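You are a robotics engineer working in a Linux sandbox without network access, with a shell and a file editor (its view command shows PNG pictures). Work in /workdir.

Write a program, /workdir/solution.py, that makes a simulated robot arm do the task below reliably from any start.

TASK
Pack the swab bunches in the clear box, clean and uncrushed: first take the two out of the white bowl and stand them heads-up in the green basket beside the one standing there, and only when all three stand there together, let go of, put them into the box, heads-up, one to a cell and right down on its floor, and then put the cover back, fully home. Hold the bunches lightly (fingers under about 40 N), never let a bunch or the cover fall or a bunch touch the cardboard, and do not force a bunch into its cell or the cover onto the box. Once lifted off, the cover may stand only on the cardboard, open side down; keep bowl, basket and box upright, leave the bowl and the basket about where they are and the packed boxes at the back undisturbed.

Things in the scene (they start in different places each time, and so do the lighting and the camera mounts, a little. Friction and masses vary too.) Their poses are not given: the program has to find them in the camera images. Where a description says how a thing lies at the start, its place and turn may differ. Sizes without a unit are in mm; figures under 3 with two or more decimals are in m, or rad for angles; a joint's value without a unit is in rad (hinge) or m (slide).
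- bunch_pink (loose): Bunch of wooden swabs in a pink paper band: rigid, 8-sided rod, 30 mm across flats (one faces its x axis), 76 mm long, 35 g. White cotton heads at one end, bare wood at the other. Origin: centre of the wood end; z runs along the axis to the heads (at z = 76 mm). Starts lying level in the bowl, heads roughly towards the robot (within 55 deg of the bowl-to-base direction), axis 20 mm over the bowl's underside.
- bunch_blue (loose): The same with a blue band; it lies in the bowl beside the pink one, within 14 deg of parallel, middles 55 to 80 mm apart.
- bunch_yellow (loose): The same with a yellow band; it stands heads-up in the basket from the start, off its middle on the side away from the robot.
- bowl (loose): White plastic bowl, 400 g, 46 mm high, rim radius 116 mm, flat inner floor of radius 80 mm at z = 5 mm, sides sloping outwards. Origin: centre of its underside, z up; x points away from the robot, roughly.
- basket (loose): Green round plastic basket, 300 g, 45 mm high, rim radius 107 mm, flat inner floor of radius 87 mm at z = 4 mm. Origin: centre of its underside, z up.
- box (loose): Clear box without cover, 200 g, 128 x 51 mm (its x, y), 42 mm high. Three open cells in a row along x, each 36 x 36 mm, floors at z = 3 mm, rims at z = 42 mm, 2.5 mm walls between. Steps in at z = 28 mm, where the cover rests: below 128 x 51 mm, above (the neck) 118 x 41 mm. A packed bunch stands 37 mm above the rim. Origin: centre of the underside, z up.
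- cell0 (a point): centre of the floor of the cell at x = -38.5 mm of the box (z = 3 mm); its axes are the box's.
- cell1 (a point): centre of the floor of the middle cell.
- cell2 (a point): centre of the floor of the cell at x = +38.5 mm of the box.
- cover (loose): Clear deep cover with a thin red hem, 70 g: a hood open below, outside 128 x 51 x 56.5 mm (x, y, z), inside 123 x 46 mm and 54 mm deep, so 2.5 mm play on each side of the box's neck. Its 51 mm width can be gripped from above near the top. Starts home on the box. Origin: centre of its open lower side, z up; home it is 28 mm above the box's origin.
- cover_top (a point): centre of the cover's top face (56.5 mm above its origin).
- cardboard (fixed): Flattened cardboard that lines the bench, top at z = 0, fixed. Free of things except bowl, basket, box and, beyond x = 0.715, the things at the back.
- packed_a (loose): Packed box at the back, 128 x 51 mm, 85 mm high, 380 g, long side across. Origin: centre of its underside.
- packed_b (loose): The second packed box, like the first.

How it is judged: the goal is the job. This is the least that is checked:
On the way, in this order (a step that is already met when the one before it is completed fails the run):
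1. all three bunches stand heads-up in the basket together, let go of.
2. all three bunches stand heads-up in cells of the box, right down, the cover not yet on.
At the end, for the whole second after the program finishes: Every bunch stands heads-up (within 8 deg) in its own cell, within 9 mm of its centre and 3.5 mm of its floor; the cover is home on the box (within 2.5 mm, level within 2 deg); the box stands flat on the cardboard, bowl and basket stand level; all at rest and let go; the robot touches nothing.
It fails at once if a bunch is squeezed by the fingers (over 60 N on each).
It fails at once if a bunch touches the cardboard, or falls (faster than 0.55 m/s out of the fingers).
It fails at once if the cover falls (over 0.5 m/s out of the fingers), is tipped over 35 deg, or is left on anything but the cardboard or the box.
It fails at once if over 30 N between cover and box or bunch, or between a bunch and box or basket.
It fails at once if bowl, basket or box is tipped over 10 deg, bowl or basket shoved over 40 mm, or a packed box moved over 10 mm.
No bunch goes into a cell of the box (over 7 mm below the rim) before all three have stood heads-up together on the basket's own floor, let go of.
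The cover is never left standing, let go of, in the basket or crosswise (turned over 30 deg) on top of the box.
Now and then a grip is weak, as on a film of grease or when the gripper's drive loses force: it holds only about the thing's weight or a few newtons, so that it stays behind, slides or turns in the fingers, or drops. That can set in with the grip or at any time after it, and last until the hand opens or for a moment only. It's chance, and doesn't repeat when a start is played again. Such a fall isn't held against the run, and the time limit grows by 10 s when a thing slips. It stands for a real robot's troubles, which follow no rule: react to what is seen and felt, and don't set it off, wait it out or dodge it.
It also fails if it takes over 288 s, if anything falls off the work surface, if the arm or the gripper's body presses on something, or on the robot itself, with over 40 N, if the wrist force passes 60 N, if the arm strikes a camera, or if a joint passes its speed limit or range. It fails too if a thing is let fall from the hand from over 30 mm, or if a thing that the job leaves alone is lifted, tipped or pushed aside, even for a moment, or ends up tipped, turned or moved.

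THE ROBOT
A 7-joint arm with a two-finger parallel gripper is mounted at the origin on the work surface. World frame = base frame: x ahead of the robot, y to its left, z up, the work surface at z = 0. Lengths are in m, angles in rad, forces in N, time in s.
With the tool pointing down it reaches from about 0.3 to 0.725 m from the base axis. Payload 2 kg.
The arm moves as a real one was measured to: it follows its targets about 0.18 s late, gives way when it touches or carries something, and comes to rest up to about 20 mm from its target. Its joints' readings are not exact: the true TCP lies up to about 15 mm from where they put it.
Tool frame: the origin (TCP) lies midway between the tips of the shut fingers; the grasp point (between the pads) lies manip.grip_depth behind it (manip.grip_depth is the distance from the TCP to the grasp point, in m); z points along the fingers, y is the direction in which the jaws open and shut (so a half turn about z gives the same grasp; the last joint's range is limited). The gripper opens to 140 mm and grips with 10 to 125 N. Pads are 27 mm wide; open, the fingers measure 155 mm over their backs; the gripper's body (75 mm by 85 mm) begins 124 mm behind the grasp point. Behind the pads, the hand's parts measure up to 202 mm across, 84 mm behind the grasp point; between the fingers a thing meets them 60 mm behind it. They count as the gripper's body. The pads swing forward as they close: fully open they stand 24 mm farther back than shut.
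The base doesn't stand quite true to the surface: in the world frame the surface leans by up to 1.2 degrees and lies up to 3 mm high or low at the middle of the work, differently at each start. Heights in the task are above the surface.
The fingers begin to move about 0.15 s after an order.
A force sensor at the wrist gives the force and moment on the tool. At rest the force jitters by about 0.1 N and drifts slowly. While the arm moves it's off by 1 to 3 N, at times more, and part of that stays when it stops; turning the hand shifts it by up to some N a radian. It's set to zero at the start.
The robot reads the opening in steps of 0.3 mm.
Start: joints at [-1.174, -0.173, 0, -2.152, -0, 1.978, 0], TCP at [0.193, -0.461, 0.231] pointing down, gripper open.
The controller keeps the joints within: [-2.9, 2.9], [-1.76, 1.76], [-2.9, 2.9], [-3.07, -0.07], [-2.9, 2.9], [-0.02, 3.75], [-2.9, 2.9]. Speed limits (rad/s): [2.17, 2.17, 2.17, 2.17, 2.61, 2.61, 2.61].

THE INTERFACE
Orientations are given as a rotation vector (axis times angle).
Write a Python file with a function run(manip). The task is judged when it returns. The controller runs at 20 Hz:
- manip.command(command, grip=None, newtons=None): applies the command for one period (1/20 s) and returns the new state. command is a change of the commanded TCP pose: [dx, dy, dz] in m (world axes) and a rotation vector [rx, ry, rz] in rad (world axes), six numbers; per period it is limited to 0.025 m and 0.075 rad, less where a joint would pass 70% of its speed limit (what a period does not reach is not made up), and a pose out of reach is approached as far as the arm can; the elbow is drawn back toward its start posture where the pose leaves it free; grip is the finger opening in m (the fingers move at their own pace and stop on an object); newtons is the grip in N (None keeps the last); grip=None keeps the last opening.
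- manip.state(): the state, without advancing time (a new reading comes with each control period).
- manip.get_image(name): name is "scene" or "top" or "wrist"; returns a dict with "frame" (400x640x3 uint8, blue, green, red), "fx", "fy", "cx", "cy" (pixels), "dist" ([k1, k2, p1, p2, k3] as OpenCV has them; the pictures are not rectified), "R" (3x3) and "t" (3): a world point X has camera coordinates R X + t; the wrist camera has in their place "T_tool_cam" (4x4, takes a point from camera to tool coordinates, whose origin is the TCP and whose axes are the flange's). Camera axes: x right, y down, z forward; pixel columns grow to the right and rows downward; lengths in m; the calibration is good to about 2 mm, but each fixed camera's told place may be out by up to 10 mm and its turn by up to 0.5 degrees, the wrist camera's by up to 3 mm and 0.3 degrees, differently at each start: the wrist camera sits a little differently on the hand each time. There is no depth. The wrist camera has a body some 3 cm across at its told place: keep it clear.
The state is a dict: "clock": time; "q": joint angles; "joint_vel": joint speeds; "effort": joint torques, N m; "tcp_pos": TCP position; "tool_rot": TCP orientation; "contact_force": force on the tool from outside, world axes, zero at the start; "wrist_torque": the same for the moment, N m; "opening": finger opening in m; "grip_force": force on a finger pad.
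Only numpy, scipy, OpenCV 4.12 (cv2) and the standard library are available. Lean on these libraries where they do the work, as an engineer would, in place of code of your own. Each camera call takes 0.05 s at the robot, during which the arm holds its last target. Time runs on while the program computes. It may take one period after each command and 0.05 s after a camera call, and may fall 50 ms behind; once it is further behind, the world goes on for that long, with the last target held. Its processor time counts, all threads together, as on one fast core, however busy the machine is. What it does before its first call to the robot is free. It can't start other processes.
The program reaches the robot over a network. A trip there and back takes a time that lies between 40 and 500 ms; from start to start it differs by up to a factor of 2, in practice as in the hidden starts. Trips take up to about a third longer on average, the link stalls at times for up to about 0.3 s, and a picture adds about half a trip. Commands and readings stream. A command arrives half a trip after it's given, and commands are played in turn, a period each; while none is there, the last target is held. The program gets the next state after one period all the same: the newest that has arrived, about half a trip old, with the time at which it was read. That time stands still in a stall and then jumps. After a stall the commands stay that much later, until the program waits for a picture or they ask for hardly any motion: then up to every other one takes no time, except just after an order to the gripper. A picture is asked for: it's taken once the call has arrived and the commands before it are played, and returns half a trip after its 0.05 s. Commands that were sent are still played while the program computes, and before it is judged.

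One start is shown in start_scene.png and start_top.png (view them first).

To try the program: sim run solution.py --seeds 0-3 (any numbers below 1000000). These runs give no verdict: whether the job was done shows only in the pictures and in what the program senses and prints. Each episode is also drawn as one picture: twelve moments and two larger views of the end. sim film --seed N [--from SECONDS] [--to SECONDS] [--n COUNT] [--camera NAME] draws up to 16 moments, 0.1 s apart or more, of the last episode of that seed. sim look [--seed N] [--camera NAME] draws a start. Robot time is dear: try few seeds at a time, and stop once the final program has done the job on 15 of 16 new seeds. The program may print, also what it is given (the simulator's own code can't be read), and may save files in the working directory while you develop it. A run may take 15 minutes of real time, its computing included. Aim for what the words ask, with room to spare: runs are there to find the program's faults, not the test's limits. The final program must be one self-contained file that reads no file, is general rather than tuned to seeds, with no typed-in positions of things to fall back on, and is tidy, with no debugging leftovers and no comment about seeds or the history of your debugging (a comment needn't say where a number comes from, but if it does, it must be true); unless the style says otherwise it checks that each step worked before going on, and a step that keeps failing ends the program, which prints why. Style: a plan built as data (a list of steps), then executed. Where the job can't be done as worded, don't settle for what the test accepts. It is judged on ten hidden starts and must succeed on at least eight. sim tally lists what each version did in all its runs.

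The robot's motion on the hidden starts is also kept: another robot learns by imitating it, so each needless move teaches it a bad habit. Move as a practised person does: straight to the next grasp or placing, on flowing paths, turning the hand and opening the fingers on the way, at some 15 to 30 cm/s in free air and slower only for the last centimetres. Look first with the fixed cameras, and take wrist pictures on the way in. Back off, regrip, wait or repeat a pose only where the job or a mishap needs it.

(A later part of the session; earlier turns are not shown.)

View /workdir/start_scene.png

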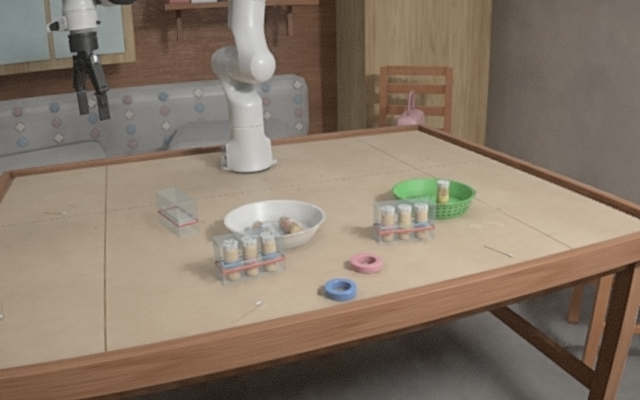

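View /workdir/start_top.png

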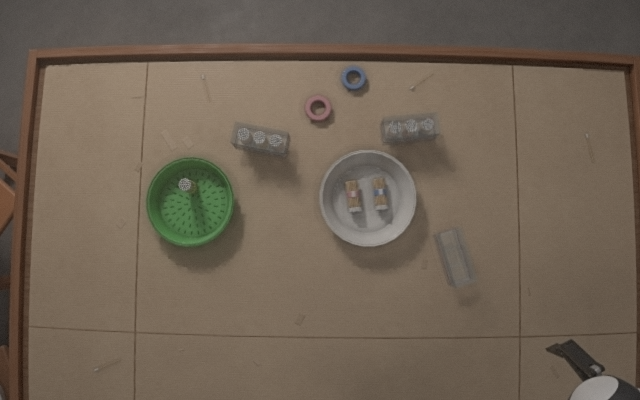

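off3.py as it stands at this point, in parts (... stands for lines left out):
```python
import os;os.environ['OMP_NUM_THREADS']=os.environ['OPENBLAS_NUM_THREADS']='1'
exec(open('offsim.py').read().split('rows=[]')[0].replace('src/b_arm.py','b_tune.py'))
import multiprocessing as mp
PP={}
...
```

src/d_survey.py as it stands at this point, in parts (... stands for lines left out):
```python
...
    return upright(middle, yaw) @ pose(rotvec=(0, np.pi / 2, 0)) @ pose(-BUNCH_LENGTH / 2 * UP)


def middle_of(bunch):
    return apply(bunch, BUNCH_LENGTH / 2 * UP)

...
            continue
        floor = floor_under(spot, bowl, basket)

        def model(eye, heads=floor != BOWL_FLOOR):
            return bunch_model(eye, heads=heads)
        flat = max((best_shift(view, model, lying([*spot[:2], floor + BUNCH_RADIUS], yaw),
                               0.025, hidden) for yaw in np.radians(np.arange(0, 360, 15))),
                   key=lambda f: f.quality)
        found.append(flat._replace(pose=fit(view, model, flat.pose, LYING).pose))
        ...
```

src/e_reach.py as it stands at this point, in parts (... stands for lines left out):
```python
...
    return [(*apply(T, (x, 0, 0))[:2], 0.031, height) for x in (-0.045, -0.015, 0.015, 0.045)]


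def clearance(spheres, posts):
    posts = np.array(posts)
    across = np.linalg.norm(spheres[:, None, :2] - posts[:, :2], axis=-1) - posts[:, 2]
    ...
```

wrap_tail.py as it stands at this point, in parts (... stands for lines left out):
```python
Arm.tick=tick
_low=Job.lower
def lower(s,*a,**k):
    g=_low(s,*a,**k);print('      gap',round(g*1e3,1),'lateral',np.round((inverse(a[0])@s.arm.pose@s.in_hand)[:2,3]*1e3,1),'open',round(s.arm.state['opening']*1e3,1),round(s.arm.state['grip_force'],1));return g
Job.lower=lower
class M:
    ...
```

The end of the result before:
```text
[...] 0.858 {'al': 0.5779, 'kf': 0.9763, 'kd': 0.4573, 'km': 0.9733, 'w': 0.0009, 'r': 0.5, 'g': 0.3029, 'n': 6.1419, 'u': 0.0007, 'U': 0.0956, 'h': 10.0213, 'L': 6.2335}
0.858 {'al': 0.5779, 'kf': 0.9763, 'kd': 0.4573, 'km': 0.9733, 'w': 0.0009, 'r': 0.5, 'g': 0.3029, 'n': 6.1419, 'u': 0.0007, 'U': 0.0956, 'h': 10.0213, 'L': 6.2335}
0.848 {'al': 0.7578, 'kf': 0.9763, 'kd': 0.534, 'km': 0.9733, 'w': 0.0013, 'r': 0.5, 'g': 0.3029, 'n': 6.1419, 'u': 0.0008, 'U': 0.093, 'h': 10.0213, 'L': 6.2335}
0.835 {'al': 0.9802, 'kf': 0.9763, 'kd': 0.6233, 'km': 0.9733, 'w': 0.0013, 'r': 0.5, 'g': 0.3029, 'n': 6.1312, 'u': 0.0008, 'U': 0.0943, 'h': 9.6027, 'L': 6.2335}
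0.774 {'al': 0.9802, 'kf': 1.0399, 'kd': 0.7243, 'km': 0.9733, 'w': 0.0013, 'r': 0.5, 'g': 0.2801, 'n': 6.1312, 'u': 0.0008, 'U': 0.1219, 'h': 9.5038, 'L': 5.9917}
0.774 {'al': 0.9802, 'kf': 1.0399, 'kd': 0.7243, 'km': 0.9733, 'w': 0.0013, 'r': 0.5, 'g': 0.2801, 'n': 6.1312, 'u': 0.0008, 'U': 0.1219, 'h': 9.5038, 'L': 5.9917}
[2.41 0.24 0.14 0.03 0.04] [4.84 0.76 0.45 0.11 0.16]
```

```bash
cd /workdir; cat > t5.py <<'E'
exec(open('dev.py').read())
G,L,V=load(0)
for t in G['ticks'][-14:]:s=t[1];print(s['clock'],s['tcp_pos'],s['contact_force'],s['wrist_torque'])
s=G['looks'][-1][2];print(s['tcp_pos'],s['contact_force'],s['wrist_torque'],G['looks'][-1][4]['box'][:3,3])
# heads texture in the top view
def tex(v,T):
    f=heading(apply(inverse(T),v.eye[:3,3]))
    p=[BUNCH_RADIUS*level(f+a)+z*UP for a in np.linspace(-1.4,1.4,15) for z in (.067,.070,.073,.076)]
    return np.std(v.layers[DARK][_nearest(v.hidden,v.project(apply(T,p)))])
for f in sorted(glob.glob('d/s*.pkl')):
    s,im=pickle.load(open(f,'rb'));L=Lens(im['top']);v=View(L,im['top']['frame'],fixed_eye(im['top']))
    bowl,basket=find_dishes(v);B=find_boxes(v,[apply(bowl,BOWL_HULL),apply(basket,BASKET_HULL)],3);o=[]
    U=find_bunches(v,bowl,basket,[apply(T,SHUT_BOX_HULL) for T in B])
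    for T in U:
        if stands(T):continue
        c=apply(T,.0315*UP);y=heading(T[:,2]);y=y if np.cos(y)<0 else y+np.pi
        o+=[tex(v,lying(c+.0065*level(y+k),y+k)) for k in (0,np.pi)]
    print(len(U),np.round(o,2),end=' ')
E
python3 t5.py
```

```text
35.3833 [ 0.5071 -0.245   0.113 ] [-2.0128 -0.5964 -0.0153] [-0.1214  0.1714  0.0205]
35.4333 [ 0.5071 -0.245   0.1113] [-2.3752 -1.7568 -0.3658] [-0.1235  0.1797  0.0168]
35.4833 [ 0.5072 -0.2449  0.1096] [-2.9009 -1.3783  0.0994] [-0.1277  0.1713  0.0194]
35.5333 [ 0.5073 -0.2449  0.1079] [-2.2751 -1.439   0.2002] [-0.1284  0.1717  0.0288]
35.5833 [ 0.5075 -0.245   0.106 ] [-1.5603 -1.4982 -0.1421] [-0.1252  0.1706  0.0205]
35.6333 [ 0.5078 -0.2451  0.1043] [-1.9804 -0.7804 -0.5546] [-0.1221  0.1604  0.0143]
35.6833 [ 0.508  -0.2452  0.1025] [-2.0744 -1.0698 -0.5272] [-0.1174  0.1556  0.0206]
35.7333 [ 0.5082 -0.2452  0.1007] [-2.506  -0.5033 -0.0865] [-0.1189  0.1671  0.0203]
35.7833 [ 0.5083 -0.2453  0.0989] [-1.7424 -0.5942 -0.6935] [-0.1254  0.1638  0.0277]
35.8333 [ 0.5085 -0.2453  0.0971] [-2.4933  0.1035 -0.3786] [-0.1251  0.1733  0.0215]
35.8833 [ 0.5085 -0.2453  0.0954] [-2.6756 -1.136   0.1033] [-0.1255  0.1617  0.0215]
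35.9333 [ 0.5087 -0.2454  0.0937] [-2.7966 -0.662   0.1032] [-0.1222  0.1688  0.0205]
35.9833 [ 0.5088 -0.2454  0.0919] [-2.0985 -0.8778  0.2868] [-0.1156  0.1543  0.0179]
36.0333 [ 0.5094 -0.2454  0.0911] [-3.3595 -0.3192  5.5972] [-0.0032  0.5932  0.0244]
[ 0.5098 -0.2456  0.0881] [-2.6651 -0.7127  0.0016] [-0.1236  0.0443  0.0241] [ 0.476  -0.244   0.0034]
3 [0.2  0.09 0.15 0.04] 3 [0.14 0.08 0.14 0.11] 3 [0.25 0.12 0.21 0.04] 3 [0.23 0.16 0.21 0.03] 3 [0.2  0.16 0.19 0.07] 3 [0.21 0.15 0.21 0.04] 3 [0.16 0.22 0.15 0.2 ] 3 [0.21 0.09 0.11 0.03] 3 [0.22 0.15 0.19 0.04] 3 [0.17 0.19 0.19 0.03] 3 [0.16 0.14 0.17 0.15] 3 [0.26 0.14 0.23 0.03] 3 [0.19 0.07 0.16 0.03] 3 [0.15 0.12 0.15 0.03] 3 [0.17 0.15 0.18 0.05] 3 [0.18 0.08 0.14 0.05] 3 [0.22 0.18 0.17 0.05] 3 [0.18 0.18 0.18 0.09] 3 [0.21 0.17 0.17 0.04] 3 [0.17 0.08 0.16 0.03] 3 [0.14 0.13 0.17 0.03] 3 [0.16 0.06 0.2  0.09] 3 [0.09 0.12 0.11 0.2 ] 3 [0.15 0.15 0.22 0.07]
```

```bash
cd /workdir; python3 - <<'E'
s=open('src/b_arm.py').read()
s=s.replace("0.2 * servo / (1 + (unrest / 0.002) ** 2 + (norm(unrest) / 0.04) ** 2)","0.25 * servo / (1 + (unrest / 0.0012) ** 2 + (norm(unrest) / 0.06) ** 2)").replace("change / 0.0006","change / 0.001").replace("0.95 * FRICTION","FRICTION").replace("0.55 * damping","0.6 * damping").replace("angle / TURN_RATE, 0.1)","angle / TURN_RATE, 0.2)")
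a=s.index("    def settle(");b=s.index("    def stay(")
s=s[:a]+'''    def brake(self):
        """Run out smoothly from a move that was broken off."""
        step = twist(self.goals[-2], self.goals[-1])
        for share in (0.8, 0.6, 0.4, 0.2, 0.0):
            self.tick(moved(self.goal, share * step), servo=0.0)

'''+s[b:]
s=s.replace('''    @property
    def error(self):
        return twist(self.pose, self.goal)

''','').replace('"""One control period. `servo` (a scalar, or one per axis) scales the feedback."""','"""One control period. `servo` scales the feedback."""').replace("def follow(self, strokes, until=None, servo=1.0)","def follow(self, strokes, until=None)").replace("self.tick(path(t), servo)","self.tick(path(t))")
open('src/b_arm.py','w').write(s)

s=open('src/c_vision.py').read()
s=s.replace("    return outline(BOX_HULL, eye, COOL, 0.05, 0.004)","    return loop_edge(rectangle(WALL_HALF, WALL_Z), COOL, 0.03, RIDGE, 0.003)").replace("def open_box_model(eye):\n",'def open_box_model(eye):\n    """Seen from above, the walls show as a band of denser plastic."""\n')
s=s.replace("BOX_HULL = np.vstack([block(BOX_HALF, 0, BOX_STEP), rectangle(NECK_HALF, BOX_RIM)])\n","").replace("BOX_HALF, NECK_HALF = np.array([0.064, 0.0255]), np.array([0.059, 0.0205])","BOX_HALF = np.array([0.064, 0.0255])\nWALL_HALF, WALL_Z = np.array([0.0595, 0.0212]), 0.036   # where the open box's walls show")
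a=s.index("    rows = [arc(0,");b=s.index("def heads_model")
s=s[:a]+'''    rows = [arc(0, eye[2] > 0, 1, WARM), arc(HEADS_FROM, True, -1, WARM)]
    spans = [(0.002, BAND[0] - 0.002, WARM), (BAND[1] + 0.002, HEADS_FROM - 0.002, WARM)]
    if heads:
        rows.append(arc(BUNCH_LENGTH - 0.002, eye[2] < BUNCH_LENGTH, -1, PALE))
        spans.append((HEADS_FROM + 0.002, BUNCH_LENGTH - 0.003, PALE))
    if norm(eye[:2]) > 0.5 * abs(eye[2]):       # else band and flanks are too foreshortened
        rows += [arc(BAND[0], True, -1, WARM), arc(BAND[1], True, 1, WARM)]
        rows += [line_edge(on_skin(side, z0), on_skin(side, z1), -side, layer, 0.12, spacing=0.004)
                 for side in (level(facing + half), level(facing - half))
                 for z0, z1, layer in spans]
    return np.vstack(rows)


def headless_bunch_model(eye):
    return bunch_model(eye, heads=False)


'''+s[b:]
s=s.replace("    for span in (4, 3, 2):","    for span in (8, 4, 2) if reach > 0.02 else (4, 3, 2):")
s=s.replace("def wrist_mount",'''def heads_grain(view, bunch):
    """How striped the picture is where the bunch's heads should be."""
    facing = heading(apply(inverse(bunch), view.eye[:3, 3]))
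    points = [BUNCH_RADIUS * level(facing + angle) + z * UP
              for z in (0.067, 0.07, 0.073) for angle in np.linspace(-0.8, 0.8, 25)]
    shade = view.layers[DARK][_nearest(view.hidden, view.project(apply(bunch, points)))]
    return np.median(np.abs(np.diff(shade)))


def wrist_mount''')
open('src/c_vision.py','w').write(s)

s=open('src/d_survey.py').read()
s=s.replace('''def middle_of(bunch):''','''def end_for_end(bunch):
    """The lying bunch whose wood takes up the same place, with its heads at the other end."""
    return bunch @ pose(HEADS_FROM * UP, (np.pi, 0, 0))


def middle_of(bunch):''')
s=s.replace('''
        def model(eye, heads=floor != BOWL_FLOOR):
            return bunch_model(eye, heads=heads)
''','''        model = headless_bunch_model if floor == BOWL_FLOOR else bunch_model
''')
open('src/d_survey.py','w').write(s)

s=open('src/e_reach.py').read()
s=s.replace('''def clearance(spheres''','''def rim_posts(T, radius):
    return [(x, y, 0.002, 0.046) for x, y, _ in apply(T, ring(radius, 0, 30))]


def clearance(spheres''')
open('src/e_reach.py','w').write(s)
E
cat > src/f_job.py <<'E'
# ---------------------------------------------------------------- the job

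GRIP_NEWTONS = 22.0
BUNCH_OPENING, COVER_OPENING = 0.048, 0.072
GRIP_DEPTH = 0.024              # how far the fingertips reach down a standing bunch or the cover
TRAVEL = 0.16                   # TCP height at which a hanging bunch clears everything
TRAVEL_EMPTY = 0.135            # the same for the empty hand
FIRST_LOOK = 0.035              # how far a thing may be from where the top camera saw it
SEEN = 0.4                      # least quality of a fit that counts
CELLS = (1, 0, -1)              # far to near, so that the wrist camera sees the next one
AIM_OFF = 0.0015 * np.array([(0, 0), (0, 0), (1, 1), (-1, -1), (1, -1), (-1, 1)])   # per attempt
ATTEMPTS = len(AIM_OFF)

LOOSE, IN_BASKET, IN_CELL, IN_HAND, ON_BOX, PARKED = (
    "loose", "in the basket", "in a cell", "in the hand", "on the box", "parked")


class Thing:
    """A bunch or the cover."""

    def __init__(self, name, T, place, width, model, hull):
        self.name, self.pose, self.place = name, T, place
        self.width, self.model, self.hull = width, model, hull
        self.cell = None                # which cell a packed bunch is in
        self.flats = None               # heading of a flat of a standing bunch, if known
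        self.fallen = False             # it has had a mishap and may lie anyhow
        self.picked_lying = False

    def __str__(self):
        return self.name

    @property
    def body(self):
        return apply(self.pose, self.hull)


def new_bunch(T, place):
    return Thing("the bunch", T, place, 2 * BUNCH_RADIUS, bunch_model, BUNCH_HULL)


def in_jaws(T):
    """A pose in the tool frame, squared up and centred as the shut jaws force it to be."""
    return pose((T[0, 3], 0, T[2, 3]), (0, np.arctan2(T[0, 2], T[2, 2]), 0))


class Job:
    """What is known of the scene, and the steps that change it.

    Poses are kept as the arm's joint readings put them. As their error changes with the arm's
    posture, each thing is measured again from just above before the hand goes in.
    """

    def __init__(self, manip):
        self.manip, self.arm = manip, Arm(manip)
        self.arm.watch = self.watch_grip
        top, wrist = manip.get_image("top"), manip.get_image("wrist")
        self.top_lens, self.wrist_lens = Lens(top), Lens(wrist)
        self.mount = wrist_mount(self.wrist_lens, wrist, self.arm.state["opening"])
        self.lean = np.eye(4)           # how the bench leans
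        self.held = self.in_hand = None
        self.missing = None             # a thing that the top camera has to find
        self.attempt = 0                # how often the running step has failed before
        self.box_measured = self.all_stood = self.cells_checked = self.done = False

        view = self.top_view(top)
        self.bowl, self.basket = find_dishes(view)
        boxes = sorted(find_boxes(view, self.dish_bodies(), 3), key=lambda T: T[0, 3])
        if not boxes or boxes[0][0, 3] > BACK:
            raise GiveUp("the top camera does not show the box")
        self.box = fit(view, shut_box_model, boxes[0], ON_BENCH, 0.012, self.dish_bodies()).pose
        self.box_from_top, self.packed = self.box, boxes[1:]
        self.cover = Thing("the cover", shifted(self.box, BOX_STEP * UP), ON_BOX,
                           2 * BOX_HALF[1], cover_model, COVER_HULL)
        hide = [apply(T, SHUT_BOX_HULL) for T in (self.box, *self.packed)]
        self.bunches = []
        for T in find_bunches(view, self.bowl, self.basket, hide)[:3]:
            if not stands(T) and T[:2, 2] @ T[:2, 3] > 0:       # the heads start toward the robot
                T = end_for_end(T)
            self.bunches.append(new_bunch(T, IN_BASKET if stands(T) else LOOSE))
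        if len(self.bunches) < 3:
            raise GiveUp("the top camera does not show three bunches")

    # ---- what is known

    def those(self, place):
        return [bunch for bunch in self.bunches if bunch.place == place]

    def free_cells(self):
        return [cell for cell in CELLS if all(b.cell != cell for b in self.those(IN_CELL))]

    def flat(self, position, yaw):
        """Pose of a thing that stands flat on the leaning bench."""
        return shifted(self.lean @ upright((0, 0, 0), yaw), position)

    def cell_pose(self, cell):
        return self.box @ pose((CELL_PITCH * cell, 0, CELL_FLOOR))

    def dish_bodies(self):
        return [apply(self.bowl, BOWL_HULL), apply(self.basket, BASKET_HULL)]

    def posts(self):
        """Everything that stands up from the bench, as cylinders."""
        posts = [post for T in self.packed for post in box_posts(T, 0.09)]
        posts += box_posts(self.box, 0.085 if self.those(IN_CELL) else BOX_RIM)
        posts += box_posts(self.cover.pose, self.cover.pose[2, 3] + COVER_HEIGHT)
        posts += rim_posts(self.bowl, BOWL_RADIUS) + rim_posts(self.basket, BASKET_RADIUS)
        return posts + [(*b.pose[:2, 3], BUNCH_RADIUS + 0.002, 0.08) for b in self.those(IN_BASKET)]

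    def lose(self, thing, why):
        self.missing = thing
        raise Mishap(f"{thing} {why}")

    # ---- seeing

    def top_view(self, shot):
        from_world = np.eye(4)
        from_world[:3, :3], from_world[:3, 3] = shot["R"], shot["t"]
        return View(self.top_lens, shot["frame"], inverse(from_world))

    def look(self):
        """A wrist picture, with the hand masked out."""
        frame = self.manip.get_image("wrist")["frame"]
        self.arm.state = self.manip.state()
        tool = self.arm.pose
        view = View(self.wrist_lens, frame, tool @ self.mount)
        view.hidden |= view.cover([apply(tool, part)
                                   for part in hand_hulls(self.arm.state["opening"])])
        return view

    def measure_dish(self, view, dish, model):
        """Find a dish in the wrist picture, and move the bunches in it along."""
        result = fit(view, model, self.flat(dish[:3, 3], 0), (0.01, 0.01, 0.01, 0.008, 0.008, 1e-4),
                     FIRST_LOOK, [self.held.body] if self.held else [])
        if result.quality < 0.3:
            return dish
        for bunch in self.those(LOOSE) + self.those(IN_BASKET):
            if norm(middle_of(bunch.pose)[:2] - dish[:2, 3]) < BASKET_RADIUS:
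                bunch.pose = shifted(bunch.pose, result.pose[:3, 3] - dish[:3, 3])
        return result.pose

    def measure_box(self, view):
        hide = [bunch.body for bunch in self.those(IN_CELL) + self.those(IN_HAND)]
        result = fit(view, open_box_model, self.box, (0.003, 0.003, 3e-4, 5e-4, 5e-4, 0.012),
                     0.01, hide)
        if result.quality >= SEEN:
            for bunch in self.those(IN_CELL):
                bunch.pose = result.pose @ inverse(self.box) @ bunch.pose
            self.box = result.pose

    def measure_held(self, view):
        """See how the thing sits between the fingers; it may have slid or turned."""
        thing, tool = self.held, self.arm.pose
        hanging_bunch = thing is not self.cover and not thing.picked_lying
        spread = np.array((7e-4, 2e-4, 0.002, 0.002, 0.004, 0.002) if hanging_bunch else
                          (0.002, 3e-4, 0.002, 0.003, 0.015, 0.002))
        result = fit(view, thing.model, tool @ self.in_hand, spread)
        if result.quality < SEEN + 0.1:
            pads, most = pose((0, 0, -0.01)), 102 if thing.picked_lying else 18
            guesses = [(tool @ pads @ pose(rotvec=(0, turn, 0)) @ inverse(pads) @ self.in_hand
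                        @ pose(slide * UP), 0.1 * abs(turn))
                       for turn in np.radians(np.arange(-most, most + 1, 6))
                       for slide in np.arange(-0.024, 0.033, 0.004)]
            guesses.sort(key=lambda g:
                         g[1] - best_shift(view, thing.model, g[0], 0, view.hidden).quality)
            slipped = max((fit(view, thing.model, T, 2 * spread) for T, _ in guesses[:4]),
                          key=lambda f: f.quality)
            if slipped.quality > result.quality + 0.15:
                result = slipped
        self.in_hand, thing.pose = inverse(tool) @ result.pose, result.pose

    # ---- moving and gripping

    def travel(self, target, height, rise=0.03, opening=None):
        """Rise straight by `rise`, swing over at `height` and come down to the target.

        The fingers go to `opening` on the way, once they are clear of what they have let go.
        """
        arm, now = self.arm, self.arm.goal
        near = apart(now, target) < 0.02 and norm(twist(now, target)[3:]) < 0.2
        height = target[2, 3] if near else max(height, target[2, 3])
        climb, strokes = height - now[2, 3], []
        if climb > 0.005:
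            strokes.append(Stroke(at_height(now, height), LIFT))
        strokes.append(Stroke(at_height(target, height), CRUISE, max(climb - rise, 0)))
        if height - target[2, 3] > 0.001:
            strokes.append(Stroke(target, NEAR, 0.08))

        def order_fingers():
            nonlocal opening
            if opening and arm.pose[2, 3] > min(now[2, 3] + rise, height - 0.01):
                arm.set_fingers(opening)
                opening = None
        arm.follow(strokes, order_fingers)
        if opening:
            arm.set_fingers(opening)

    def line_up(self, tool, up):
        """The stroke that brings the hand, at its present height, in line above `tool`."""
        return Stroke(shifted(tool, up * ((self.arm.goal[:3, 3] - tool[:3, 3]) @ up)), 0.08)

    def watch_grip(self):
        thing = self.held
        if thing and self.arm.state["opening"] < thing.width - 0.008:
            thing.pose, self.held = self.arm.pose @ self.in_hand, None
            self.arm.brake()
            self.lose(thing, "has slipped out of the fingers")

    def take(self, thing, grasp):
        """Come down on a thing that has just been seen, and grip it."""
        arm = self.arm
        if arm.follow_to_contact([self.line_up(grasp, UP), Stroke(grasp, 0.09, 0.015)], 7.0):
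            self.lose(thing, "was struck by the fingers on their way down")
        opening = arm.state["opening"]
        arm.set_fingers(0.0, GRIP_NEWTONS)
        arm.wait(0.2, servo=1.0)
        arm.wait(0.8, lambda: arm.state["grip_force"] > 0.5 * GRIP_NEWTONS)
        arm.wait(PERIOD)
        if abs(arm.state["opening"] - thing.width) > 0.005 \
                or arm.state["grip_force"] < 0.4 * GRIP_NEWTONS:
            self.open_fingers(opening)
            raise Mishap(f"the fingers have no good hold of {thing}")
        self.in_hand = in_jaws(inverse(arm.pose) @ thing.pose)
        self.held, thing.place, thing.pose = thing, IN_HAND, arm.pose @ self.in_hand

    def tool_for(self, T):
        """The tool pose that puts the held thing at T."""
        return T @ inverse(self.in_hand)

    def facing(self, T):
        """T or its half turn, whichever the held thing is nearer to."""
        return T if T[:3, 0] @ (self.arm.goal @ self.in_hand)[:3, 0] > 0 else half_turned(T)

    def lower(self, target, slow_from, tolerance):
        """Lower the held thing until it touches. True if it then is down on `target`."""
        arm, up = self.arm, target[:3, 2]

        def gap():
            return ((arm.pose @ self.in_hand)[:3, 3] - target[:3, 3]) @ up
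        tool = self.tool_for(target)
        strokes = [self.line_up(tool, up), Stroke(shifted(tool, slow_from * up), 0.065, 0.015),
                   Stroke(shifted(tool, -0.011 * up), CREEP, 0.006)]
        if not arm.follow_to_contact(strokes, 2.5, 0.4) or abs(gap()) > tolerance:
            self.measure_held(self.look())
        return abs(gap()) <= tolerance

    def open_fingers(self, opening):
        self.arm.set_fingers(opening)
        if not self.arm.wait(1.5, lambda: self.arm.state["opening"] > opening - 0.012):
            raise GiveUp("the fingers do not open")

    def let_go(self, place):
        thing, self.held = self.held, None
        thing.pose, thing.place = self.arm.pose @ self.in_hand, place
        self.open_fingers(thing.width + 0.02)

    # ---- steps: the cover

    def pick_cover(self):
        cover, rough = self.cover, not self.box_measured or self.cover.fallen
        grip = pose((0, 0, COVER_HEIGHT - GRIP_DEPTH), (np.pi, 0, 0))
        if cover.pose[:3, 0] @ self.box[:3, 0] < 0:
            cover.pose = half_turned(cover.pose)
        self.travel(shifted(cover.pose @ grip, (0.07 if rough else 0.055) * UP), TRAVEL_EMPTY,
                    opening=COVER_OPENING)
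        result = self.sight_cover(self.look(), rough)
        if result.quality < SEEN:
            self.lose(cover, "is not where it was")
        cover.pose, cover.fallen = result.pose, False
        if not self.box_measured:
            self.box, self.box_measured = cover.pose @ pose(-BOX_STEP * UP), True
            self.lean = pose(rotvec=np.cross(UP, self.box[:3, 2]))
        self.take(cover, cover.pose @ grip)

    def sight_cover(self, view, rough):
        """Fit the cover. After a fall it may stand turned, tilted or caught up on the box."""
        T, tilt = self.cover.pose, 0.02 if rough else 0.003
        spread = (0.01, 0.01, 0.01, tilt, tilt, 0.1)
        result = fit(view, cover_model, T, spread, FIRST_LOOK if rough else 0.015)
        if result.quality < 0.7 and self.cover.fallen:
            guesses = [best_shift(view, cover_model, T @ pose(up * UP, (0, 0, turn)),
                                  FIRST_LOOK, view.hidden)
                       for up in (0, 0.015, 0.03, 0.05) for turn in np.linspace(-0.45, 0.45, 7)]
            guesses.sort(key=lambda f: -f.quality)
            result = max([result] + [fit(view, cover_model, guess.pose, (0.01,) * 3 + (0.15,) * 3,
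                                         0.025) for guess in guesses[:4]], key=lambda f: f.quality)
        return result

    def parking_spot(self):
        """The free patch of cardboard that is nearest to the box."""
        posts = [(*self.bowl[:2, 3], BOWL_RADIUS, 1), (*self.basket[:2, 3], BASKET_RADIUS, 1),
                 *(post for T in (self.box, *self.packed) for post in box_posts(T, 1)),
                 *((*middle_of(bunch.pose)[:2], 0.045, 1) for bunch in self.those(LOOSE))]
        for distance in np.arange(0.1, 0.3, 0.02):
            spots = []
            for angle in np.radians(np.arange(0, 360, 15)):
                T = self.box @ pose(distance * level(angle))
                spheres = np.array([(x, y, 0, r) for x, y, r, _ in box_posts(T, 0)])
                if 0.36 < norm(T[:2, 3]) < 0.68 and T[0, 3] > 0.25 and abs(T[1, 3]) < 0.5 \
                        and spheres[:, 0].max() < BACK - 0.05 and clearance(spheres, posts) > 0.035:
                    spots.append(T)
            if spots:
                return min(spots, key=lambda T: apart(T, self.basket))
        raise GiveUp("there is no room on the cardboard for the cover")

    def park_cover(self):
        spot = self.facing(self.parking_spot())
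        above_box = 0.11 if self.those(IN_CELL) else 0.075
        self.travel(self.tool_for(shifted(spot, 0.045 * UP)), self.tool_for(spot)[2, 3] + above_box,
                    rise=above_box - 0.052)
        self.measure_held(self.look())
        if not self.lower(spot, 0.012, 0.008):
            raise Mishap("the cover does not come down on the cardboard")
        self.let_go(PARKED)

    def shut_box(self):
        def home():
            return self.facing(self.box @ pose((*AIM_OFF[self.attempt], BOX_STEP)))
        over = self.tool_for(shifted(home(), 0.066 * UP))
        self.travel(over, over[2, 3] + 0.012, rise=0.07)
        self.measure_held(self.look())
        if not self.lower(home(), BOX_RIM - BOX_STEP + 0.015, 0.005):
            raise Mishap("the cover does not go home")
        self.let_go(ON_BOX)

    def check_shut(self):
        cover, home = self.cover, self.box @ pose(BOX_STEP * UP)
        self.travel(home @ pose((0, 0, 0.14 if cover.fallen else 0.095), (np.pi, 0, 0)),
                    TRAVEL_EMPTY, opening=COVER_OPENING)
        result = self.sight_cover(self.look(), True)
        if result.quality < SEEN:
            self.lose(cover, "does not show on the box")
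        cover.pose = result.pose
        if abs(cover.pose[2, 3] - home[2, 3]) > 0.005 or cover.pose[:3, 2] @ home[:3, 2] < 0.9975:
            cover.place, cover.fallen = LOOSE, True
            raise Mishap("the cover is not home")
        self.done = True

    # ---- steps: from lying to standing

    def pick_lying(self, bunch):
        """Grip near the heads with the hand leaning over them, so that it is above them after."""
        def grasp(tilt, flip):
            tool = hand(apply(bunch.pose, 0.05 * UP) - 0.0045 * UP, heading(-bunch.pose[:, 2]), tilt)
            return half_turned(tool) if flip else tool

        def over(tool):
            return shifted(tool, 0.075 * UP + 0.02 * level(heading(bunch.pose[:, 2])))
        posts, options = self.posts(), []
        for penalty, tilt, flip in ((0, 25, False), (2, 38, False), (3, 42, True), (4, 17, False)):
            way = np.radians(tilt), flip
            penalty += 500 * max(0.0, 0.004 - hand_clearance(grasp(*way), posts))
            options.append((penalty, [over(grasp(*way))], way))
        way = easiest(self.arm.q, sorted(options, key=lambda o: o[0]), 2 if bunch.fallen else 1)
        self.travel(over(grasp(*way)), TRAVEL_EMPTY, opening=BUNCH_OPENING)

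        view, floor = self.look(), floor_under(middle_of(bunch.pose), self.bowl, self.basket)
        if floor == BOWL_FLOOR:
            self.bowl = self.measure_dish(view, self.bowl, bowl_model)
        elif floor == BASKET_FLOOR:
            self.basket = self.measure_dish(view, self.basket, basket_model)
        model = headless_bunch_model if floor == BOWL_FLOOR else bunch_model
        spread = (0.004, 0.005, 0.005, 0.15, 0.08, 0.001) if bunch.fallen else \
            (5e-4, 0.005, 0.005, 0.1, 0.005, 0.001)
        result = fit(view, model, bunch.pose, spread, 0.015 if floor else FIRST_LOOK)
        if result.quality < SEEN - 0.1:
            self.lose(bunch, "is not where it was")
        bunch.pose = result.pose
        if bunch.fallen and floor == BOWL_FLOOR \
                and heads_grain(view, end_for_end(bunch.pose)) > 2 * heads_grain(view, bunch.pose):
            bunch.pose = end_for_end(bunch.pose)
            raise Mishap("the bunch has its heads at the other end")
        bunch.picked_lying = True
        self.take(bunch, grasp(*way))

    def basket_spot(self):
        """Where, and from which side, to stand the held bunch: its pose in the basket's frame."""
        others = [bunch.pose for bunch in self.those(IN_BASKET)]
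        strewn = [apply(bunch.pose, z * UP) for bunch in self.those(LOOSE) for z in (0.01, 0.066)]
        first = heading(others[0][:2, 3] - self.basket[:2, 3]) if others else 0.0
        spots = [apply(self.basket, 0.045 * level(first + k * np.pi / 6) + BASKET_FLOOR * UP)
                 for k in range(12)]
        gaps = [min([norm((spot - point)[:2]) for point in [T[:3, 3] for T in others] + strewn]
                    + [1 if others else 0.074]) for spot in spots]
        posts, now, options = self.posts(), self.arm.goal, []
        for spot, gap in zip(spots, gaps):
            if gap < min(0.06, max(gaps) - 0.01):
                continue
            for yaw in np.radians(np.arange(0, 360, 15)):
                tool = self.tool_for(self.flat(spot, yaw))
                room = hand_clearance(tool, posts)
                if room > 0.006:
                    penalty = 40 * abs(gap - 0.074) + 60 * max(0.0, 0.02 - room)
                    back = hand(spot + TRAVEL * UP, heading(spot))
                    penalty += 0.7 * norm(twist(tool, back)[3:]) / TURN_RATE
                    order = penalty + norm(twist(now, tool)[3:]) / TURN_RATE
                    options.append((order, penalty, [at_height(tool, TRAVEL), tool], (spot, yaw)))
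        options.sort(key=lambda option: option[0])
        spot, yaw = easiest(self.arm.q, [option[1:] for option in options], 6)
        return shifted(self.flat(spot, yaw), -self.basket[:3, 3])

    def stand_in_basket(self):
        bunch, spot = self.held, self.basket_spot()
        self.travel(self.tool_for(shifted(spot, self.basket[:3, 3] + 0.055 * UP)), TRAVEL)
        view = self.look()
        self.measure_held(view)
        self.basket = self.measure_dish(view, self.basket, basket_model)
        target = shifted(spot, self.basket[:3, 3])
        if norm(twist(self.arm.goal, self.tool_for(target))[3:]) > 0.25:
            raise Mishap("the bunch has turned in the fingers")
        if not self.lower(target, 0.012, 0.009):
            raise Mishap("the bunch does not come down on the basket's floor")
        self.let_go(IN_BASKET)
        bunch.flats, bunch.fallen = heading(target[:, 0]), False

    # ---- steps: from the basket to the box

    def pick_standing(self, bunch=None):
        """Take the farthest bunch of the basket, from where the camera sees the others too."""
        bunch = bunch or max(self.those(IN_BASKET), key=lambda b: norm(b.pose[:2, 3]))
        yaw = heading(bunch.pose[:, 3])
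        if self.all_stood:
            yaw += wrap(heading(self.box[:, 0]) - heading(self.box[:, 3])) / 2
        if bunch.flats is not None:
            yaw += wrap(bunch.flats - yaw, np.pi / 4)

        def grasp():
            return self.flat(bunch.pose[:3, 3], yaw) \
                @ pose((0, 0, BUNCH_LENGTH - GRIP_DEPTH), (np.pi, 0, 0))
        self.travel(shifted(grasp(), 0.065 * UP), TRAVEL_EMPTY, opening=BUNCH_OPENING + 0.004)
        view, in_basket = self.look(), bunch.place == IN_BASKET
        self.basket = self.measure_dish(view, self.basket, basket_model)
        for other in self.those(IN_BASKET) if in_basket and not self.all_stood else [bunch]:
            result = fit(view, heads_model, self.flat(other.pose[:3, 3], 0),
                         (0.005, 0.005, 5e-4, 1e-3, 1e-3, 1e-3), 0.018 if in_basket else FIRST_LOOK)
            if result.quality < SEEN + 0.1:
                self.lose(other, "does not stand where it did")
            other.pose = result.pose
        self.all_stood = self.all_stood or len(self.those(IN_BASKET)) == 3
        bunch.picked_lying = False
        self.take(bunch, grasp())

    def put_in_cell(self, cell):
        def seat():
            return self.facing(self.cell_pose(cell) @ pose((*AIM_OFF[self.attempt], 0)))
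        bunch = self.held
        self.travel(self.tool_for(shifted(seat(), 0.09 * UP)), TRAVEL)
        view = self.look()
        self.measure_held(view)
        self.measure_box(view)
        if not self.lower(seat(), BOX_RIM + 0.008, 0.007):
            raise Mishap("the bunch does not go down into its cell")
        self.let_go(IN_CELL)
        bunch.cell = cell

    def check_cells(self):
        self.travel(self.box @ pose((0, 0, TRAVEL_EMPTY), (np.pi, 0, 0)), TRAVEL_EMPTY,
                    opening=COVER_OPENING)
        view = self.look()
        self.measure_box(view)
        for bunch in self.bunches:
            result = fit(view, heads_model, self.cell_pose(bunch.cell),
                         (0.003, 0.003, 5e-4, 1e-3, 1e-3, 1e-3), 0.005)
            if result.quality < SEEN - 0.15:
                self.lose(bunch, "does not show in its cell")
        self.cells_checked = True

    # ---- step: finding what has gone missing

    def search(self):
        """Draw the arm back out of the top camera's way and take stock."""
        side = hand((0.3, np.clip(self.arm.goal[1, 3], -0.3, 0.3), 0.22), 0.0)
        self.travel(side, 0.2, rise=0.07)
        self.arm.wait(0.2)
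        view, missing = self.top_view(self.manip.get_image("top")), self.missing
        self.bowl, self.basket = find_dishes(view)
        packed = [apply(T, SHUT_BOX_HULL) for T in self.packed]
        if missing is self.cover:
            self.search_cover(view, packed)
        if self.cover.place == PARKED:
            self.search_bunches(view, packed + [self.cover.body])
        self.missing = None

    def search_cover(self, view, hide):
        cover, home = self.cover, self.box @ pose(BOX_STEP * UP)
        found = find_boxes(view, hide + self.dish_bodies(), 2)
        aside = [T for T in found if apart(T, self.box_from_top) > 0.045 and T[0, 3] < BACK]
        if aside:
            T = fit(view, lambda eye: outline(COVER_HULL, eye, COOL, 0.05), aside[0], ON_BENCH).pose
            shift = self.box[:3, 3] - self.box_from_top[:3, 3]
            cover.pose, cover.place = self.flat(T[:3, 3] + shift, heading(T[:, 0])), PARKED
        else:
            cover.pose, cover.place = home, ON_BOX
        cover.fallen = True

    def search_bunches(self, view, hide):
        poses = find_bunches(view, self.bowl, self.basket, hide)[:3]
        if len(poses) < 3:
            raise Mishap("the top camera does not show three bunches")
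        before, self.bunches, self.cells_checked = self.bunches, [], False
        for T in poses:
            bunch = new_bunch(T, LOOSE)
            x, y, _ = apply(inverse(self.box_from_top), T[:3, 3])
            known = min(before, key=lambda b: norm(middle_of(b.pose) - middle_of(T)))
            still = apart(known.pose, T) < 0.03 and known is not self.missing
            if stands(T) and abs(x) < BOX_HALF[0] and abs(y) < BOX_HALF[1]:
                bunch.place, bunch.cell = IN_CELL, int(np.clip(round(x / CELL_PITCH), -1, 1))
                bunch.pose = self.cell_pose(bunch.cell)
            elif stands(T) and apart(T, self.basket) < BASKET_RADIUS:
                bunch.place, bunch.flats = IN_BASKET, known.flats if still else None
            elif not stands(T):
                bunch.fallen = True
                if floor_under(middle_of(T), self.bowl, self.basket) == BOWL_FLOOR \
                        and T[:2, 2] @ T[:2, 3] > 0:
                    bunch.pose = end_for_end(T)
            self.bunches.append(bunch)


# ---------------------------------------------------------------- the plan

Step = namedtuple("Step", "name action arguments", defaults=((),))


def make_plan(job):
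    """The steps that lead from what is known now to the shut box."""
    if job.missing:
        return [Step(f"search for {job.missing}", Job.search)]
    plan, cover, cells = [], job.cover, job.free_cells()
    if not job.cells_checked:
        if cover.place in (ON_BOX, LOOSE):
            plan.append(Step("lift the cover", Job.pick_cover))
        if cover.place != PARKED:
            plan.append(Step("stand the cover on the cardboard", Job.park_cover))

        loose = sorted(job.those(LOOSE), key=lambda b: norm(b.pose[:2, 3] - job.basket[:2, 3]))
        standing = len(job.those(IN_BASKET))
        if job.those(IN_HAND) and job.all_stood and not job.held.picked_lying:
            cell = cells.pop(0)
            plan.append(Step(f"put a bunch in cell {cell + 1}", Job.put_in_cell, (cell,)))
        elif job.those(IN_HAND):
            standing += 1
            plan.append(Step(f"stand bunch {standing} in the basket", Job.stand_in_basket))
        for number, bunch in enumerate(loose, standing + 1):
            pick = Job.pick_standing if stands(bunch.pose) else Job.pick_lying
            plan += [Step(f"pick up bunch {number}", pick, (bunch,)),
                     Step(f"stand bunch {number} in the basket", Job.stand_in_basket)]
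        for cell in cells:
            plan += [Step(f"take a bunch for cell {cell + 1}", Job.pick_standing),
                     Step(f"put a bunch in cell {cell + 1}", Job.put_in_cell, (cell,))]
        plan.append(Step("check the cells", Job.check_cells))

    if not job.cells_checked or cover.place in (PARKED, LOOSE):
        plan.append(Step("pick up the cover", Job.pick_cover))
    if not job.cells_checked or cover.place != ON_BOX:
        plan.append(Step("put the cover on the box", Job.shut_box))
    return plan + [Step("check the cover", Job.check_shut)]


def execute(job, plan, failures):
    """Run the steps in turn, up to the first mishap."""
    for step in plan:
        print(f"{job.arm.state['clock']:6.1f} s  {step.name}")
        job.attempt = failures[step.name]
        try:
            step.action(job, *step.arguments)
        except Mishap as mishap:
            print(f"          {mishap}")
            failures[step.name] += 1
            if failures[step.name] == ATTEMPTS:
                raise GiveUp(f"'{step.name}' failed {ATTEMPTS} times: {mishap}") from mishap
            return


def run(manip):
    try:
        job, failures = Job(manip), Counter()
        while not job.done:
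            execute(job, make_plan(job), failures)
        print("Done: the three bunches are packed and the cover is home.")
    except GiveUp as reason:
        print(f"Stopped: {reason}.")
E
python3 - <<'E'
s=open('/workdir/wrap_tail.py').read()
s=s.replace("print('      gap',round(g*1e3,1),'lateral',np.round((inverse(a[0])@s.arm.pose@s.in_hand)[:2,3]*1e3,1)","print('      down',g,np.round((inverse(a[0])@s.arm.pose@s.in_hand)[:3,3]*1e3,1)")
open('/workdir/wrap_tail.py','w').write(s)
E
bash go.sh 0; cat o.txt; python3 show.py 0
```

View /workdir/pics/m.png

```text
seed 0: ran (63.57 s, 0.55 s of it while the program computed)
  peaks (forces smoothed over 0.04 s; joint_speed as a share of its limit): {'wrist_N': 6.18, 'joint_speed': 0.52}
  printed:
       0.0 s  lift the cover
          fit cover_model 0.81 [ -2.7  -9.8   4.1 -14.9  -6.4  27.1]
       4.2 s  stand the cover on the cardboard
          fit cover_model 0.98 [-0.8 -0.4 -0.8 -0.2 -5.4  0.6]
          down True [-0.6 -0.9 -3.1] open 50.0 23.3
       6.9 s  pick up bunch 2
          fit bowl_model 0.91 [-2.5 -7.7  9.6 14.2 -5.  -0. ]
          fit headless_bunch_model 0.5 [ -0.1  -7.3   1.8 -69.1   2.6  -0. ]
      12.1 s  stand bunch 2 in the basket
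          fit bunch_model 0.62 [ 0.5 -0.2 -1.2  0.7 18.8 -0. ]
          fit basket_model 1.0 [  6.9  -2.7   9.2   2.2 -10.4  -0. ]
          down True [ 0.9  0.5 -3.6] open 28.5 22.2
      16.9 s  pick up bunch 3
          fit bowl_model 0.83 [ 1.7  2.1  1.6 18.3 -8.8 -0. ]
          fit headless_bunch_model 0.73 [-0.1 -4.  -0.1  0.6  2.4 -0. ]
      21.7 s  stand bunch 3 in the basket
          fit bunch_model 0.84 [ 0.2 -0.1  0.3  0.6 24.5 -0. ]
          fit basket_model 1.0 [-18.4  -1.1 -16.    0.5   5.3   0. ]
          down True [ 0.4 -0.3  2.1] open 28.5 22.5
      26.8 s  take a bunch for cell 2
          fit basket_model 0.92 [11.7 -7.5  8.9  0.6 -3.2 -0. ]
          fit heads_model 0.89 [-1.9  2.  -0.   0.  -0.   0. ]
          fit heads_model 0.68 [ 3.1  0.8 -0.1  0.  -0.   0. ]
          fit heads_model 0.85 [-0.1 -2.1 -0.2  0.  -0.  -0. ]
      31.3 s  put a bunch in cell 2
          fit bunch_model 0.72 [-1.   0.1  1.7 -0.  -5.2 -0. ]
          fit open_box_model 0.94 [-0.7 -0.5 -0.1 -0.  -0.  -6.6]
          down True [-0.8 -0.2 -3. ] open 30.5 21.9
      36.4 s  take a bunch for cell 1
          fit basket_model 0.86 [ 0.8  2.6  2.9 -1.4 -2.2 -0. ]
          fit heads_model 0.68 [ 0.7 -0.6 -0.1  0.  -0.  -0. ]
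      39.9 s  put a bunch in cell 1
          fit bunch_model 0.5 [-0.4  0.   1.5  0.3 -5.4  0. ]
          fit open_box_model 0.88 [-2.1  0.9 -0.1 -0.  -0.   2.8]
          fit bunch_model 0.42 [-0.6  0.1  1.5  0.2 -4.4  0. ]
          fit bunch_model 0.5 [ -1.6  -0.4 -11.    0.6  -4.8   0. ]
          fit bunch_model 0.7 [-1.9 -0.3 -6.5  1.2 -5.8  0. ]
          fit bunch_model 0.5 [ -1.1   0.2  -4.    0.5 -10.6   0. ]
          fit bunch_model 0.5 [ -0.8  -0.6 -10.3   1.5  -0.9   0. ]
          down True [-14.5  -0.3   0.1] open 29.5 13.6
      45.8 s  take a bunch for cell 0
          fit basket_model 0.97 [-0.9 -0.4 -1.9 -1.  -4.2  0. ]
          fit heads_model 0.71 [-0.1 -0.1 -0.2  0.  -0.   0. ]
      49.2 s  put a bunch in cell 0
          fit bunch_model 0.62 [-0.3  0.   0.  -0.1 -4.3 -0. ]
          fit open_box_model 0.95 [ 3.6 -0.1 -0.1 -0.  -0.   7.7]
          down True [-0.2  0.1  0. ] open 28.8 23.5
      54.1 s  check the cells
          fit open_box_model 0.82 [-1.3  0.9 -0.1 -0.   0.  -6.4]
          fit heads_model 0.5 [ 2.2 -4.4 -0.2  0.  -0.  -0. ]
          fit heads_model 0.5 [-0.7 -2.3 -0.1 -0.   0.   0. ]
          fit heads_model 0.46 [-1.4 -2.5 -0.2  0.  -0.  -0. ]
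      55.2 s  pick up the cover
          fit cover_model 0.93 [-0.5 -2.5  0.2 -2.   0.2 -2.6]
      57.7 s  put the cover on the box
          fit cover_model 0.92 [ -0.6  -0.3   0.3   0.3 -13.4   1.2]
          down True [0.1 0.2 0.2] open 50.0 23.2
      61.2 s  check the cover
          fit cover_model 0.85 [ 1.8  0.9  0.5 -0.6 -3.  -2.9]
    Done: the three bunches are packed and the cover is home.
    ID 77464831
seed 0 drawn, picture: /workdir/pics/film_33_0.png
1 run
```

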